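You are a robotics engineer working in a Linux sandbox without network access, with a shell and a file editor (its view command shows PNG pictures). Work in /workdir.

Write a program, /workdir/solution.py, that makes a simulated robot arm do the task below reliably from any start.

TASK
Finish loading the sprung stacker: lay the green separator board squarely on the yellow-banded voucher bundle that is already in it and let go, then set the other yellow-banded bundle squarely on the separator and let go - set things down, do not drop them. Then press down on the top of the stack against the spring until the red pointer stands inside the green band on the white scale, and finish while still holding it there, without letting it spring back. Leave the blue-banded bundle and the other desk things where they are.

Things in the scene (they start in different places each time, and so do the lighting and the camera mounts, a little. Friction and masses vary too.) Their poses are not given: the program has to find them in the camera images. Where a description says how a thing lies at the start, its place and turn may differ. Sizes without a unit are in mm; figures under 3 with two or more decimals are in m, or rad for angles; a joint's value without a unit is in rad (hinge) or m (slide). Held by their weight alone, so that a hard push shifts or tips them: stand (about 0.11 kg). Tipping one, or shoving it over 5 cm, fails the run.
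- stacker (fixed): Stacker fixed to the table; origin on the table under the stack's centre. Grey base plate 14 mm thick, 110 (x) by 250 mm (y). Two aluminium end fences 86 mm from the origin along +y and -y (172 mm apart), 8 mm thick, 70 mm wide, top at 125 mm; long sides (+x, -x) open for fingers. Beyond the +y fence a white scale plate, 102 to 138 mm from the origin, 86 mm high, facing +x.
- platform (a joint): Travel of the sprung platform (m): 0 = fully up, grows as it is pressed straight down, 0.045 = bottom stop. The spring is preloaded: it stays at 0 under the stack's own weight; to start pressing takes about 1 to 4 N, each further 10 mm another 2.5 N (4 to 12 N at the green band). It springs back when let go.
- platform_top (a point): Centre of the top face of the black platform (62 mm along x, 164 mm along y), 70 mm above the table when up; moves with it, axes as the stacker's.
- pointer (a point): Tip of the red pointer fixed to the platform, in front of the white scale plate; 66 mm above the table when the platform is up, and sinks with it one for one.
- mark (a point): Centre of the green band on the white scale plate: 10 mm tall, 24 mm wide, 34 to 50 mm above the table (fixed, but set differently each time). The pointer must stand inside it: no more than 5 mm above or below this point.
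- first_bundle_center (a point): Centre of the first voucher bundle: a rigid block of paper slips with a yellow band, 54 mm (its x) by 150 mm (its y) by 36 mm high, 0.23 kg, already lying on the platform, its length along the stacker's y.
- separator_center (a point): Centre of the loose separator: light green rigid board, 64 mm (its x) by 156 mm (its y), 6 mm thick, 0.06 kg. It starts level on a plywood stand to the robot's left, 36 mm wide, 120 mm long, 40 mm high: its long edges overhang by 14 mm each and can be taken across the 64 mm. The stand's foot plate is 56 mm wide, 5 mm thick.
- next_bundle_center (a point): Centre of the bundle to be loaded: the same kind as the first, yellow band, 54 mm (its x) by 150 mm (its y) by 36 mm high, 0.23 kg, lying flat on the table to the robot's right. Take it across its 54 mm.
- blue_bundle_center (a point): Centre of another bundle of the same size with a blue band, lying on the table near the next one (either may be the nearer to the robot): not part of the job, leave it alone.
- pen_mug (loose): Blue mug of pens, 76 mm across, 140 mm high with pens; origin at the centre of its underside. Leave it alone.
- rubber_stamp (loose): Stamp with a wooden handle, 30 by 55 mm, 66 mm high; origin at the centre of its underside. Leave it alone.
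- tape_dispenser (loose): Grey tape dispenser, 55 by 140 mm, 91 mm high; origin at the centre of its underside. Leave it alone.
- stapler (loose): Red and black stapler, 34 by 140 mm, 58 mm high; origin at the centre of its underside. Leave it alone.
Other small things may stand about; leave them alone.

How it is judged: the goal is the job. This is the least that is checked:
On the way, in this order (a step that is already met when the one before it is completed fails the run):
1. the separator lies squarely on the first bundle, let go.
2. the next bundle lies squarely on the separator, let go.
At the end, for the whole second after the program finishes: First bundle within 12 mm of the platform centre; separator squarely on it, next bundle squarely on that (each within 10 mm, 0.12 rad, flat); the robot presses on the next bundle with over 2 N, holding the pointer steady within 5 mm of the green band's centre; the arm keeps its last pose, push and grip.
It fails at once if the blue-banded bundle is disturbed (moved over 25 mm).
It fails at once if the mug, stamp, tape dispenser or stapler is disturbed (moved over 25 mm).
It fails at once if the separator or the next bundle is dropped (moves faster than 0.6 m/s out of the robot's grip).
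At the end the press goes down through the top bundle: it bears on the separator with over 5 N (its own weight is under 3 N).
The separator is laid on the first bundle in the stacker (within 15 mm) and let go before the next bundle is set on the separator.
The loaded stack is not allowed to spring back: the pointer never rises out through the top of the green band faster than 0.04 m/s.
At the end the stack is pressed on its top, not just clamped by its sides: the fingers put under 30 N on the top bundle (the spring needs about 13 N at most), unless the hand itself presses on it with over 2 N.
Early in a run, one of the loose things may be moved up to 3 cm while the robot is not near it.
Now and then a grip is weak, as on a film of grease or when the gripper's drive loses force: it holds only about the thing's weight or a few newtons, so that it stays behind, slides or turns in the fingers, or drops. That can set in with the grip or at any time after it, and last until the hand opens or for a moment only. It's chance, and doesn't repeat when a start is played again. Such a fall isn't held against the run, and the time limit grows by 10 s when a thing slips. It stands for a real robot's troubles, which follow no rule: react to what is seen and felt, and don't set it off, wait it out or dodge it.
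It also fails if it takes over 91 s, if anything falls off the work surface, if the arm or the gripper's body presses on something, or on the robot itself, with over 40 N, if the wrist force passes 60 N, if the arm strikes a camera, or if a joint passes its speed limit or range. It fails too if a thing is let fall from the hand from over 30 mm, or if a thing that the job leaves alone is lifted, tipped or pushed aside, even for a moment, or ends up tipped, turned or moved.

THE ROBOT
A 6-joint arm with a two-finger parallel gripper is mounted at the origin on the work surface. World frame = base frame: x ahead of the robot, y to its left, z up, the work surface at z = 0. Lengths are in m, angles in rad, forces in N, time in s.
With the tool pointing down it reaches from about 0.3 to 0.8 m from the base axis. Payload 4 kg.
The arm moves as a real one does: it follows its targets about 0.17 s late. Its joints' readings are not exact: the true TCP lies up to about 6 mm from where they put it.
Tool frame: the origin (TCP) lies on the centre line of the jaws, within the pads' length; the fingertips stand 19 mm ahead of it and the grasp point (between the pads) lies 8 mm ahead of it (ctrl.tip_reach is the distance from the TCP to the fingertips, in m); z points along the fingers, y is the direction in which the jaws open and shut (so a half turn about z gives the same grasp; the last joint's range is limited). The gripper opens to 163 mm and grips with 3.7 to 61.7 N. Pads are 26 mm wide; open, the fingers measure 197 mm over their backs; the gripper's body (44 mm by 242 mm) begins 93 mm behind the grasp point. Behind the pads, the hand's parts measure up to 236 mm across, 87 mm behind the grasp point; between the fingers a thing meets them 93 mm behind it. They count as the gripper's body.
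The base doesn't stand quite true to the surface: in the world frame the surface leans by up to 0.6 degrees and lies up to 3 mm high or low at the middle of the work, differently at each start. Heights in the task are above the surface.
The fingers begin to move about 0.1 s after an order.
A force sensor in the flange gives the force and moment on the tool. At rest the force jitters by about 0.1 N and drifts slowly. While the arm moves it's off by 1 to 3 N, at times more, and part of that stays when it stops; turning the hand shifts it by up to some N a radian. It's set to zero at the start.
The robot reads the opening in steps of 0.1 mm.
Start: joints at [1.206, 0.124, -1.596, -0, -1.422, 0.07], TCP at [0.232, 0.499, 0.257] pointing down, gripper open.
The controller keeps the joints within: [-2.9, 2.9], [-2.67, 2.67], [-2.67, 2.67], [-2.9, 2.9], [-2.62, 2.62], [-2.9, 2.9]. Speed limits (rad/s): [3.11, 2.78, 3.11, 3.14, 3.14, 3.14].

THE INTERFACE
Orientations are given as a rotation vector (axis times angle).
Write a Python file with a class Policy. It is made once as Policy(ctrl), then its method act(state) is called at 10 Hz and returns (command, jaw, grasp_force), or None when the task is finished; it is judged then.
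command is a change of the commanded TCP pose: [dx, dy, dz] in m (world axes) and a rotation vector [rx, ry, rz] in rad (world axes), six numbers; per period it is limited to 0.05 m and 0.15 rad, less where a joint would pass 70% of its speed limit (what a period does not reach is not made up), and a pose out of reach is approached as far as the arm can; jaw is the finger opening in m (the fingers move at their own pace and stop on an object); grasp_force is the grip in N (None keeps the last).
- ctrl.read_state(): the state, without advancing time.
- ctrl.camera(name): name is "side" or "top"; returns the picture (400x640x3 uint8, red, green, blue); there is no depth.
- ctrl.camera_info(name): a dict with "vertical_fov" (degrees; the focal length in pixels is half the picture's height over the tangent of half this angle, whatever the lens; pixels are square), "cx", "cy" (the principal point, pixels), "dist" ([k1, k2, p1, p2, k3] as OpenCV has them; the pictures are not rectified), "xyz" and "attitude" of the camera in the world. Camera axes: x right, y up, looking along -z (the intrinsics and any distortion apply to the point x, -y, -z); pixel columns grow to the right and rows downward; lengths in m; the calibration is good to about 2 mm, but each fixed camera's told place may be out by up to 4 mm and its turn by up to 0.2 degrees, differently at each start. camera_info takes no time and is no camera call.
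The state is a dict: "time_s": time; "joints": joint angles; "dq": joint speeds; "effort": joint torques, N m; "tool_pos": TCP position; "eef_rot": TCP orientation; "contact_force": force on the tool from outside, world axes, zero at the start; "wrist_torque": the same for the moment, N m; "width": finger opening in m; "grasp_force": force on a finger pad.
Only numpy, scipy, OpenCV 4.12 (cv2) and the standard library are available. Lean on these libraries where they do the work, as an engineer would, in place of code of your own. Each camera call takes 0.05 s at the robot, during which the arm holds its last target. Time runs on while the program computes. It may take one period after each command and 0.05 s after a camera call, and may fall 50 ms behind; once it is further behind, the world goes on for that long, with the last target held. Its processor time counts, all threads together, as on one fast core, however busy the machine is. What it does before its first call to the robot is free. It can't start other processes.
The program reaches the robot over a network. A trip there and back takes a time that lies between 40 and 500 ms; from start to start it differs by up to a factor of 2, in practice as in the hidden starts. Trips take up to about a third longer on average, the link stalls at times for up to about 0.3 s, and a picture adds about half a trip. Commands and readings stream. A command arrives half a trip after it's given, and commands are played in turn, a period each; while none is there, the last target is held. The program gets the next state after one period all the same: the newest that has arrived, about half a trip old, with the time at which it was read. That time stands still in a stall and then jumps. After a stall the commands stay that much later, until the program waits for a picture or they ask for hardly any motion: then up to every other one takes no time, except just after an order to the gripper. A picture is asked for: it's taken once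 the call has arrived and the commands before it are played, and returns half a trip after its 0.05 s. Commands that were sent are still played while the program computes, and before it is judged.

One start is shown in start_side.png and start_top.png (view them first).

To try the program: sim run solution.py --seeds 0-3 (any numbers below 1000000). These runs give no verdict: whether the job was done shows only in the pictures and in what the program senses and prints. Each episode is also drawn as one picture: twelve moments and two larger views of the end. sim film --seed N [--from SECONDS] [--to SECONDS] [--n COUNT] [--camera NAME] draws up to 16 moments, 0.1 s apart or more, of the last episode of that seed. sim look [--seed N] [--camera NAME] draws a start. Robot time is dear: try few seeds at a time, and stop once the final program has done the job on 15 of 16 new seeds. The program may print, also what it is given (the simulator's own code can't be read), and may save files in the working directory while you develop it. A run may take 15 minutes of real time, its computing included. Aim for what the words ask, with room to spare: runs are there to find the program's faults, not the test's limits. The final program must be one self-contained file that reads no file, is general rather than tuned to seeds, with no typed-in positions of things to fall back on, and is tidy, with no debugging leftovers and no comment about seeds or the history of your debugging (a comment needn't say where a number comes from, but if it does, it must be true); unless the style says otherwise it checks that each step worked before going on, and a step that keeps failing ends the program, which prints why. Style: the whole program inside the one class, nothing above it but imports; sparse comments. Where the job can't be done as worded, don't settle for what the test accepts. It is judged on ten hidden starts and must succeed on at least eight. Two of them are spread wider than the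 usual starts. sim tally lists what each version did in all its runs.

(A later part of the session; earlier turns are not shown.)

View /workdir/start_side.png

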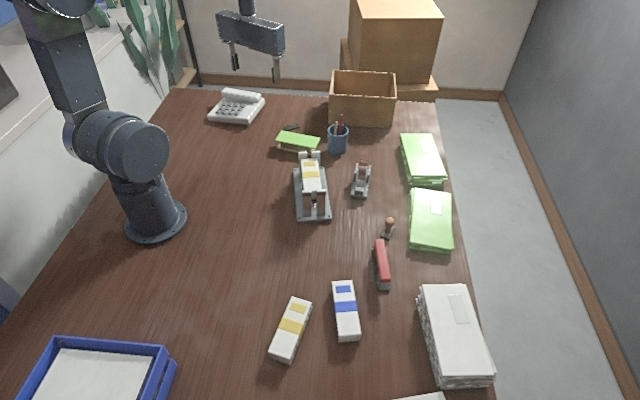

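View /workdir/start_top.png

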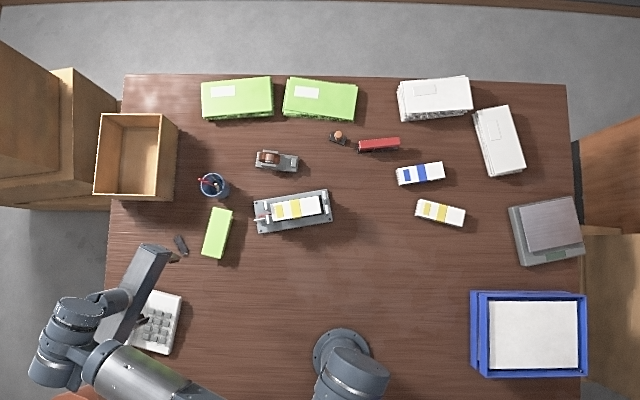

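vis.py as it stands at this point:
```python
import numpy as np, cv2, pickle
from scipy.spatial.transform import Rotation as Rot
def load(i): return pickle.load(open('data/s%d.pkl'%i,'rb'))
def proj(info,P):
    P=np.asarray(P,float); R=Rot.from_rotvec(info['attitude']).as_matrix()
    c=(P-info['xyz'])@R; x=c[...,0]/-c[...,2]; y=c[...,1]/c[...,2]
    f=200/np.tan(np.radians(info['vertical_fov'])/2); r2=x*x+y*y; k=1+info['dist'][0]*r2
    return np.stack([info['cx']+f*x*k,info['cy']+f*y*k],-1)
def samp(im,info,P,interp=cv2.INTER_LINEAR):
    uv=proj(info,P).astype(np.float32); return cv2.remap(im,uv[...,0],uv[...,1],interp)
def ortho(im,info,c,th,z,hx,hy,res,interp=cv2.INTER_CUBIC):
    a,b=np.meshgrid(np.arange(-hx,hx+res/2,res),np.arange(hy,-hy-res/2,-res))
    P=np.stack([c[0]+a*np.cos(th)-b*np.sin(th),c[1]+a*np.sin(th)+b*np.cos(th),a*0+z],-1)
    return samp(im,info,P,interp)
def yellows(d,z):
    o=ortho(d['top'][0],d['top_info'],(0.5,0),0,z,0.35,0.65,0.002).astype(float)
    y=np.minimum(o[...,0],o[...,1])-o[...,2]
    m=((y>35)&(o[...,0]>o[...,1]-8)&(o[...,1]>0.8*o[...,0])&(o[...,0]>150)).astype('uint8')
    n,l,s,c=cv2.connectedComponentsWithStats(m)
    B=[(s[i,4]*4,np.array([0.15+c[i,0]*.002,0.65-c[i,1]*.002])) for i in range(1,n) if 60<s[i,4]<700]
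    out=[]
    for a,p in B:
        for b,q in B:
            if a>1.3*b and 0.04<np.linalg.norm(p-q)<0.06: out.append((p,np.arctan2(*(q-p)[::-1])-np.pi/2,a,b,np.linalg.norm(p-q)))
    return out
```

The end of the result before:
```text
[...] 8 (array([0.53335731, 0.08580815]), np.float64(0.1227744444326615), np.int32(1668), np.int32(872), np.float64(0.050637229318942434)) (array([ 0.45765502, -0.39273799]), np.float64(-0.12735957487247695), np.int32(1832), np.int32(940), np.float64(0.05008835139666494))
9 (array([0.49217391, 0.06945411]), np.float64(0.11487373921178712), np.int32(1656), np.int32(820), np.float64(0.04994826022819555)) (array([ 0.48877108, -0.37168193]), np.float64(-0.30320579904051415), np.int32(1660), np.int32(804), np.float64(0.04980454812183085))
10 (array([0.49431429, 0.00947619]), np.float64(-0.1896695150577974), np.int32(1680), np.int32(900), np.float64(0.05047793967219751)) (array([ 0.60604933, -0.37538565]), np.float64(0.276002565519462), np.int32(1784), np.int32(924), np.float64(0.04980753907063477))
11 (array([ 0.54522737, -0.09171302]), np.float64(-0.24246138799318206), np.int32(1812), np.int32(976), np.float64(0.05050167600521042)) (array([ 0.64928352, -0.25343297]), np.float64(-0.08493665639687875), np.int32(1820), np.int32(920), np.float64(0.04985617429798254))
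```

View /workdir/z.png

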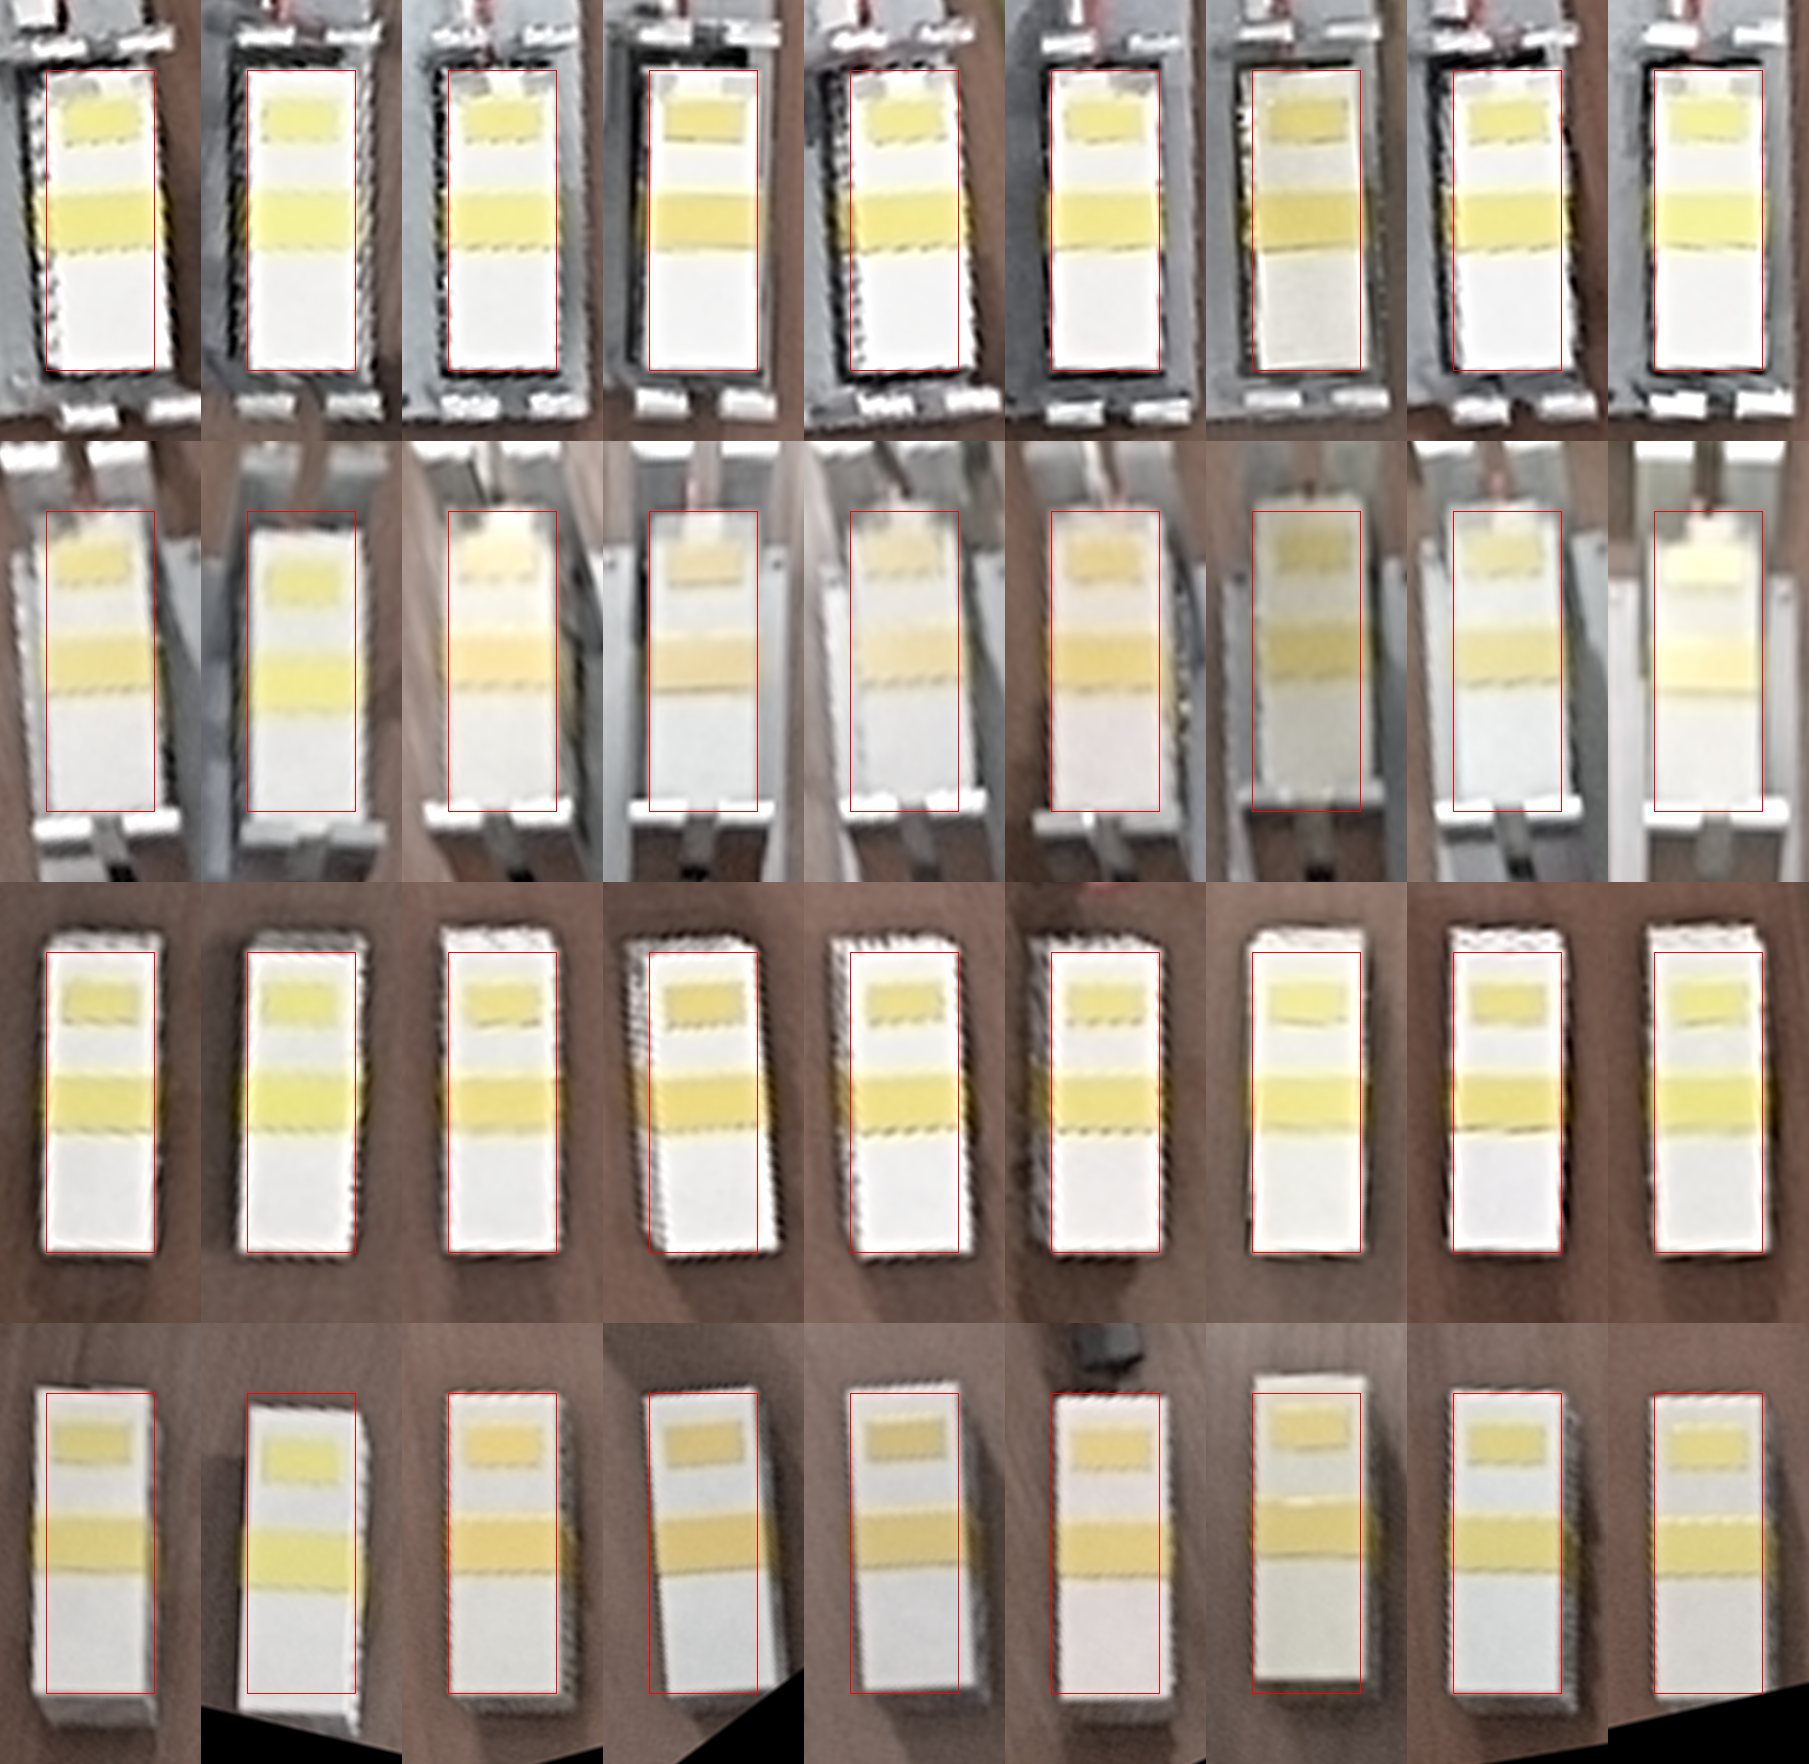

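```bash
cd /workdir; cat > exp1.py <<'E'
import numpy as np, cv2, pickle, time
from scipy.spatial.transform import Rotation as Rot
class Policy:
    def __init__(s, ctrl):
        s.c=ctrl; s.g=s.run(); s.jaw=0.0
    def act(s, st):
        s.st=st
        return next(s.g,None)
    def move(s,p,R,v=0.3,w=1.0):
        p=np.array(p,float); d=p-s.p; r=(R*s.R.inv()).as_rotvec()
        n=int(max(np.linalg.norm(d)/v,np.linalg.norm(r)/w)*15)+2
        u=np.diff((1-np.cos(np.linspace(0,np.pi,n+1)))/2)
        for k in u: yield np.r_[d*k,r*k],s.jaw,10
        s.p=p;s.R=R
    def wait(s,n):
        for i in range(n): yield np.zeros(6),s.jaw,10
    def run(s):
        s.p=s.st['tool_pos'].copy(); s.R=Rot.from_rotvec(s.st['eef_rot'])
        d={n:s.c.camera(n) for n in('side','top')}
        for n in('side','top'): d[n+'_info']=s.c.camera_info(n)
        c=np.array([0.4704,0.0369,0]); th=-0.12
        S=Rot.from_euler('z',th)
        shots=[]
        first=True
        for (mx,my,da) in [(0.045,0.12,0),(0.045,0.12,0.15),(0.045,0.12,-0.15),(0.035,0.135,0),(0.025,0.14,0),(0.06,0.12,0)]:
            M=c+S.apply([mx,my,0.085]); B=c+S.apply([-0.005,0.12,0.04])
            a=d['side_info']['xyz']-M; a[2]=0; a/=np.linalg.norm(a)
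            b=B-M;b[2]=0;b/=np.linalg.norm(b)
            n=a+b;n/=np.linalg.norm(n); n=Rot.from_euler('z',da).apply(n)
            psi=np.arctan2(n[1],n[0])+np.pi/2
            psi=(psi+np.pi/2)%np.pi-np.pi/2
            R=Rot.from_euler('z',psi)*Rot.from_euler('x',np.pi)
            p=M-0.017*n; p[2]=0.045+0.019
            if first: yield from s.move([p[0],p[1],0.22],R); first=False
            yield from s.move(p,R,0.15); yield from s.wait(5)
            ims=[s.c.camera('side') for i in range(3)]
            st=s.c.read_state()
            shots.append((ims,st,M,s.c.camera('top')))
            print(st['time_s'],st['tool_pos']-p,st['contact_force'],st['width'])
        d['shots']=shots
        pickle.dump(d,open('data/m1.pkl','wb'))
E
time sim run exp1.py --seeds 5; python3 -c "
from vis import *
d=pickle.load(open('data/m1.pkl','rb'))
a=[]
for ims,st,M,t in d['shots']:
    u,v=proj(d['side_info'],M).round().astype(int); im=np.mean(ims,0).astype('uint8')[v-25:v+25,u-25:u+25,::-1]
    a.append(cv2.resize(im,None,fx=12,fy=12,interpolation=cv2.INTER_NEAREST))
cv2.imwrite('z.png',np.vstack([np.hstack(a[:3]),np.hstack(a[3:])]))
"
```

View /workdir/z.png

```text
seed 5: ran (17.44 s)
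  peaks (forces smoothed over 0.04 s; joint_speed as a share of its limit): {'wrist_N': 0.72, 'joint_speed': 0.21}
  printed:
    6.375 [0.00013234 0.00036089 0.00077438] [ 5.61457924 -4.12288203 -0.04510025] 0.000488
    8.1417 [0.00021205 0.00035444 0.00081822] [ 5.44377822 -3.90314196 -0.53068718] 0.000488
    10.1083 [0.00020451 0.00042162 0.00082116] [ 5.65358514 -4.5586781   0.07670284] 0.000488
    12.1833 [0.00022599 0.00035984 0.00084369] [ 5.56781157 -3.78899757  0.25699945] 0.000488
    13.875 [0.00018596 0.00040528 0.00098753] [ 5.57522628 -3.61592627 -0.49747483] 0.000488
    15.8667 [0.000205   0.00052843 0.00096906] [ 5.32120212 -4.17642582 -0.04788418] 0.000488
seed 5 drawn, picture: /workdir/pics/film_13_5.png
1 run

real	0m20.958s
user	0m0.045s
sys	0m0.008s
```

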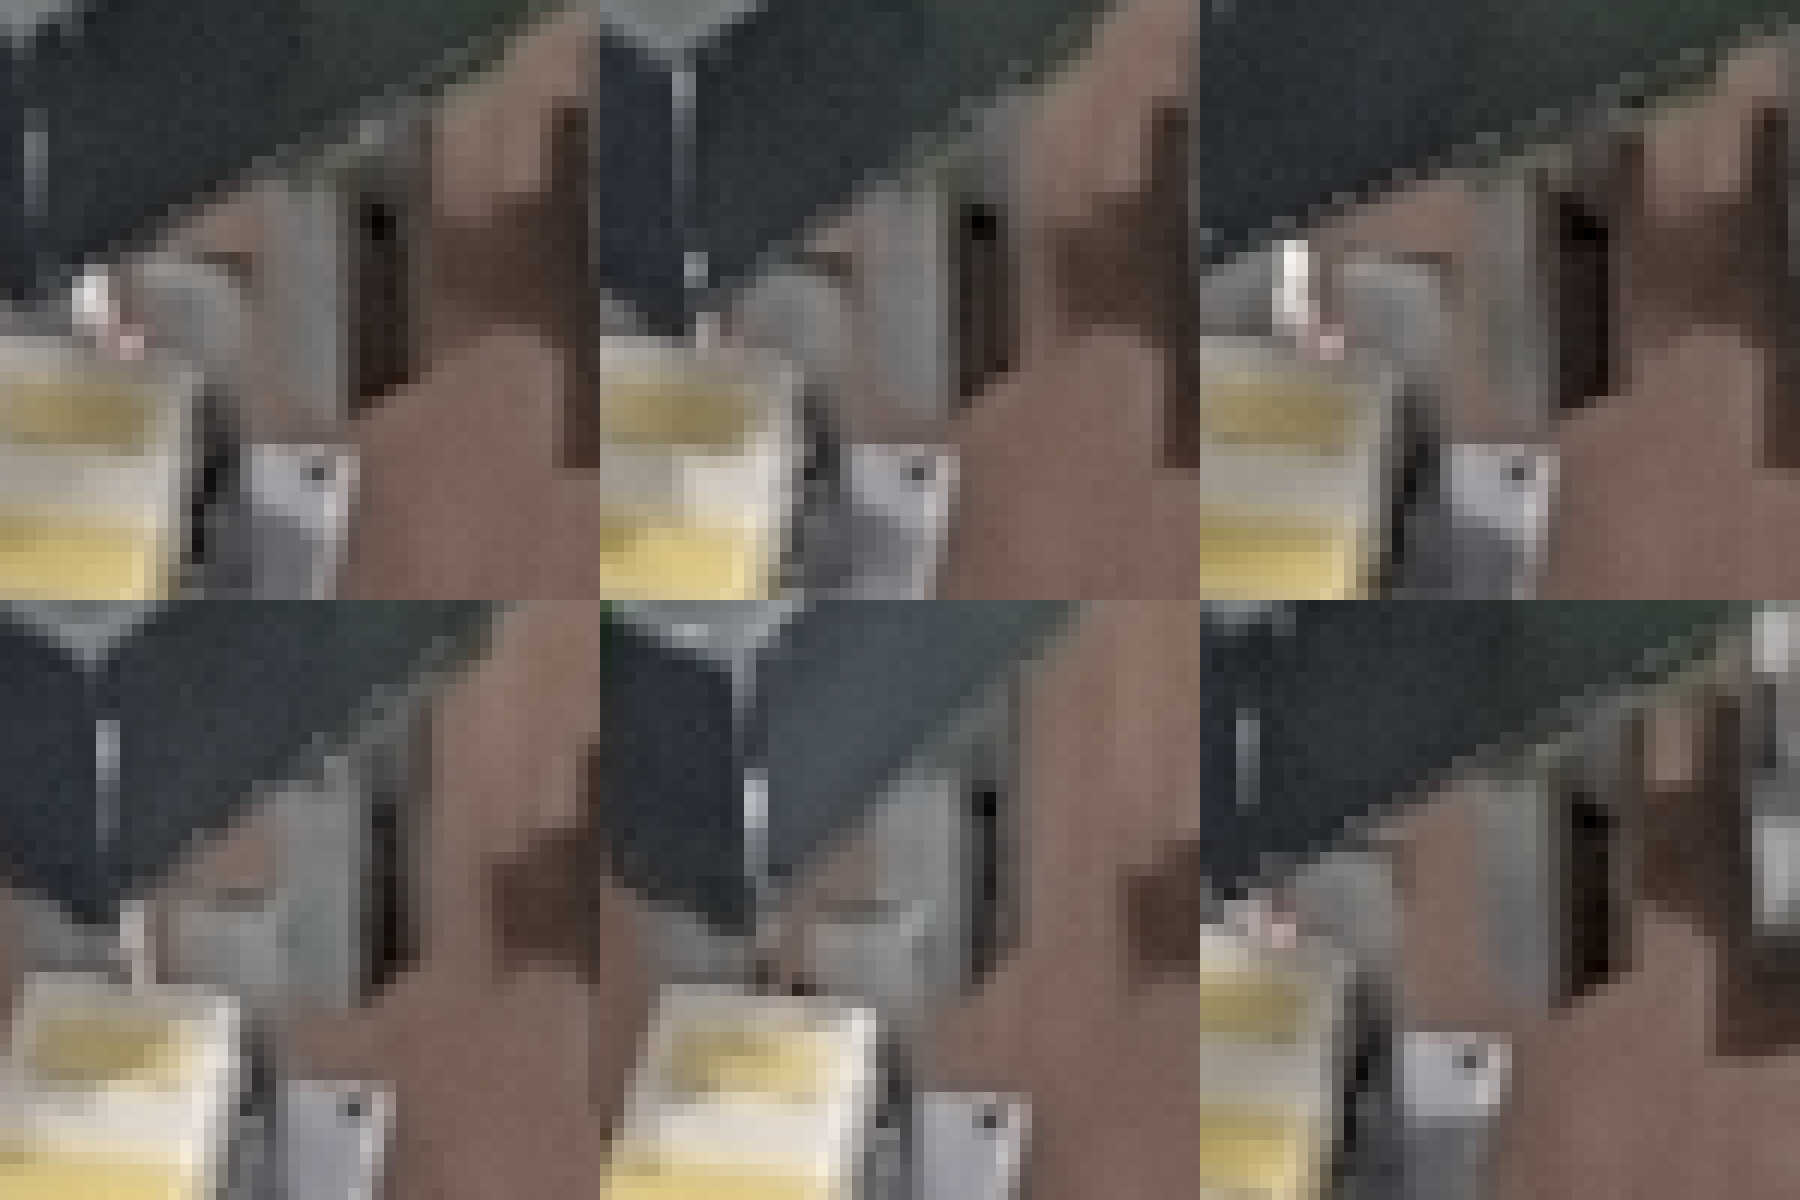

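```bash
cd /workdir; python3 -c "
from vis import *
d=pickle.load(open('data/m1.pkl','rb'))
a=[]
for ims,st,M,t in d['shots']:
    u,v=proj(d['side_info'],M).round().astype(int); im=np.mean(ims,0)[v-20:v+20,u-20:u+20,::-1]
    g=im.mean(-1,keepdims=True); e=np.clip((g+(im-g)*7)*1.3,0,255).astype('uint8')
    a.append(cv2.resize(e,None,fx=15,fy=15,interpolation=cv2.INTER_NEAREST))
    print((im[...,1]-im[...,2])[10:34,18:25].round().astype(int).T)
cv2.imwrite('z.png',np.vstack([np.hstack(a[:3]),np.hstack(a[3:])]))
"
```

View /workdir/z.png

View /workdir/pics/film_13_5.png

```text
[[ -3  -5  -6  -7  -7  -7  -7  -7  -7  -7  -7  -7  -7  -7  -8  -9 -10 -12
  -15 -15 -15 -12  -8  -5]
 [ -1  -2  -3  -4  -4  -4  -3  -4  -3  -3  -3  -3  -3  -3  -4  -5  -7 -10
  -12 -14 -14 -12  -9  -5]
 [  0  -1  -1  -1  -2  -2  -2  -2  -1  -1  -1   0   0  -1  -1  -2  -3  -6
   -9 -12 -13 -12  -9  -5]
 [ -1  -2  -1  -1  -2  -2  -2  -1  -1  -1   0   0   0   0   0  -1  -3  -5
   -8 -11 -13 -12  -9  -6]
 [ -1  -2  -3  -3  -3  -3  -3  -3  -3  -3  -2  -2  -1  -1  -2  -2  -4  -6
   -9 -10 -12 -12 -10  -8]
 [ -3  -3  -4  -4  -4  -5  -5  -5  -5  -5  -5  -4  -5  -5  -5  -5  -6  -7
  -10 -12 -14 -14 -13 -10]
 [ -3  -4  -5  -5  -5  -6  -6  -6  -7  -7  -7  -7  -7  -7  -8  -8  -8 -10
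  -12 -14 -16 -16 -15 -14]]
[[  2  -1  -4  -5  -7  -7  -6  -5  -4  -4  -4  -4  -4  -4  -5  -6  -8 -11
  -13 -14 -14 -12  -8  -4]
 [  1   0  -3  -4  -4  -4  -4  -3  -2  -2  -2  -1  -1  -1  -2  -3  -5  -8
  -11 -13 -14 -12  -9  -5]
 [  1   0  -2  -3  -3  -3  -2  -2   0   0   0   1   1   1   0   0  -2  -5
   -8 -11 -13 -12  -9  -5]
 [  1   0  -2  -3  -3  -3  -2  -1  -1   0   0   1   1   1   1   0  -1  -4
   -7 -10 -12 -12  -9  -6]
 [  0  -1  -2  -3  -4  -3  -3  -2  -2  -1  -1  -1  -1   0   0  -1  -2  -4
   -7 -10 -12 -12 -10  -8]
 [  0  -1  -2  -3  -4  -4  -4  -4  -4  -3  -3  -3  -3  -3  -3  -3  -4  -6
   -8 -11 -13 -13 -12 -10]
 [  0  -1  -2  -3  -4  -4  -5  -5  -4  -5  -5  -5  -5  -5  -6  -6  -6  -8
  -11 -13 -15 -16 -15 -14]]
[[ -5  -8 -10 -11 -11 -11 -11 -10 -10 -10  -9 -10 -10 -10 -10 -11 -12 -14
  -15 -16 -15 -12  -8  -5]
 [ -3  -5  -7  -8  -8  -8  -7  -7  -7  -7  -7  -6  -6  -6  -7  -8  -9 -11
  -13 -15 -14 -12  -8  -5]
 [ -2  -4  -5  -6  -6  -6  -6  -5  -5  -5  -4  -4  -3  -3  -4  -4  -6  -8
  -10 -12 -13 -12  -9  -5]
 [ -3  -4  -6  -6  -6  -6  -6  -5  -5  -4  -4  -3  -3  -2  -2  -3  -4  -6
   -8 -11 -12 -11  -9  -6]
 [ -4  -6  -7  -7  -7  -7  -8  -7  -6  -6  -5  -5  -4  -3  -2  -3  -4  -5
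   -7 -10 -12 -12 -10  -8]
 [ -6  -7  -8  -7  -8  -9  -9  -8  -8  -8  -7  -6  -6  -5  -5  -4  -5  -6
   -8 -10 -12 -13 -12 -10]
 [ -7  -8  -8  -8  -8  -9  -9  -9  -9  -9  -8  -8  -7  -7  -6  -5  -6  -7
   -9 -12 -14 -15 -14 -14]]
[[  1  -1  -4  -6  -7  -8  -8  -7  -5  -2   0   2   2   2   1   1  -1  -4
   -6  -8 -10 -11 -10  -8]
 [  1  -1  -2  -3  -4  -4  -4  -3  -1   0   2   3   4   4   3   2  -1  -4
   -8 -11 -13 -14 -13 -12]
 [  1   0  -1  -1  -2  -1   0   0   1   3   4   4   4   5   4   2   0  -4
   -9 -12 -15 -16 -16 -14]
 [  1   0  -1  -1   0   0   1   2   2   3   4   5   5   5   4   3   1  -3
   -8 -13 -16 -18 -18 -16]
 [  1   0   0  -1   0   0   1   2   3   3   3   4   4   5   4   2   0  -3
   -8 -13 -16 -18 -19 -17]
 [  0  -1  -1  -1  -1   0   0   1   1   2   2   2   2   2   2   1  -1  -4
   -8 -13 -17 -19 -19 -18]
 [  0  -1  -1  -1  -2  -1  -1  -1   0   0  -1   0   0  -1  -1  -2  -4  -7
  -10 -14 -17 -19 -20 -18]]
[[  5   4   2  -1  -3  -5  -6  -6  -6  -4  -3  -1   0  -1  -1  -1  -1  -2
   -3  -3  -3  -4  -4  -4]
 [  4   3   2   1  -1  -2  -2  -2  -2  -1  -1   0   0   0   0   0  -1  -2
   -3  -4  -4  -4  -5  -4]
 [  4   3   2   1   1   1   0   0   1   1   1   2   2   1   1   0  -1  -2
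   -4  -5  -6  -7  -7  -6]
 [  4   3   2   2   1   2   2   2   2   2   2   2   2   2   1   0  -1  -3
   -5  -7  -9 -10 -10 -10]
 [  3   2   2   2   2   2   2   2   2   3   3   3   2   2   2   0  -1  -4
   -7 -10 -12 -14 -14 -13]
 [  2   2   2   2   2   2   2   2   2   2   2   2   2   2   1   0  -2  -5
   -9 -13 -16 -17 -17 -17]
 [  2   2   1   1   1   1   1   1   1   1   1   1   1   0   0  -2  -4  -7
  -11 -15 -17 -19 -20 -19]]
[[ -5  -7  -9  -9 -10 -10 -11 -10 -10 -11 -12 -12 -12 -13 -14 -15 -16 -17
  -19 -18 -15 -12  -9  -6]
 [ -3  -4  -5  -5  -5  -5  -5  -5  -5  -6  -6  -7  -8  -8  -9 -11 -12 -15
  -16 -17 -16 -13 -11  -9]
 [ -1  -2  -1  -1  -2  -2  -2  -2  -2  -2  -3  -3  -4  -5  -5  -7  -9 -12
  -14 -16 -17 -15 -14 -13]
 [ -1  -1  -1   0   0   0   0   0  -1  -1  -1  -2  -2  -2  -3  -4  -7  -9
  -12 -15 -17 -17 -17 -16]
 [ -1  -1  -1   0  -1  -1  -1  -1  -1  -1  -1  -2  -2  -2  -3  -4  -5  -8
  -12 -15 -17 -18 -19 -19]
 [ -1  -2  -2  -2  -2  -2  -3  -3  -3  -3  -4  -4  -4  -4  -4  -5  -6  -9
  -11 -14 -18 -19 -21 -21]
 [ -3  -3  -3  -3  -4  -4  -5  -5  -5  -5  -6  -6  -6  -6  -6  -7  -8 -10
  -13 -16 -18 -20 -22 -22]]
```

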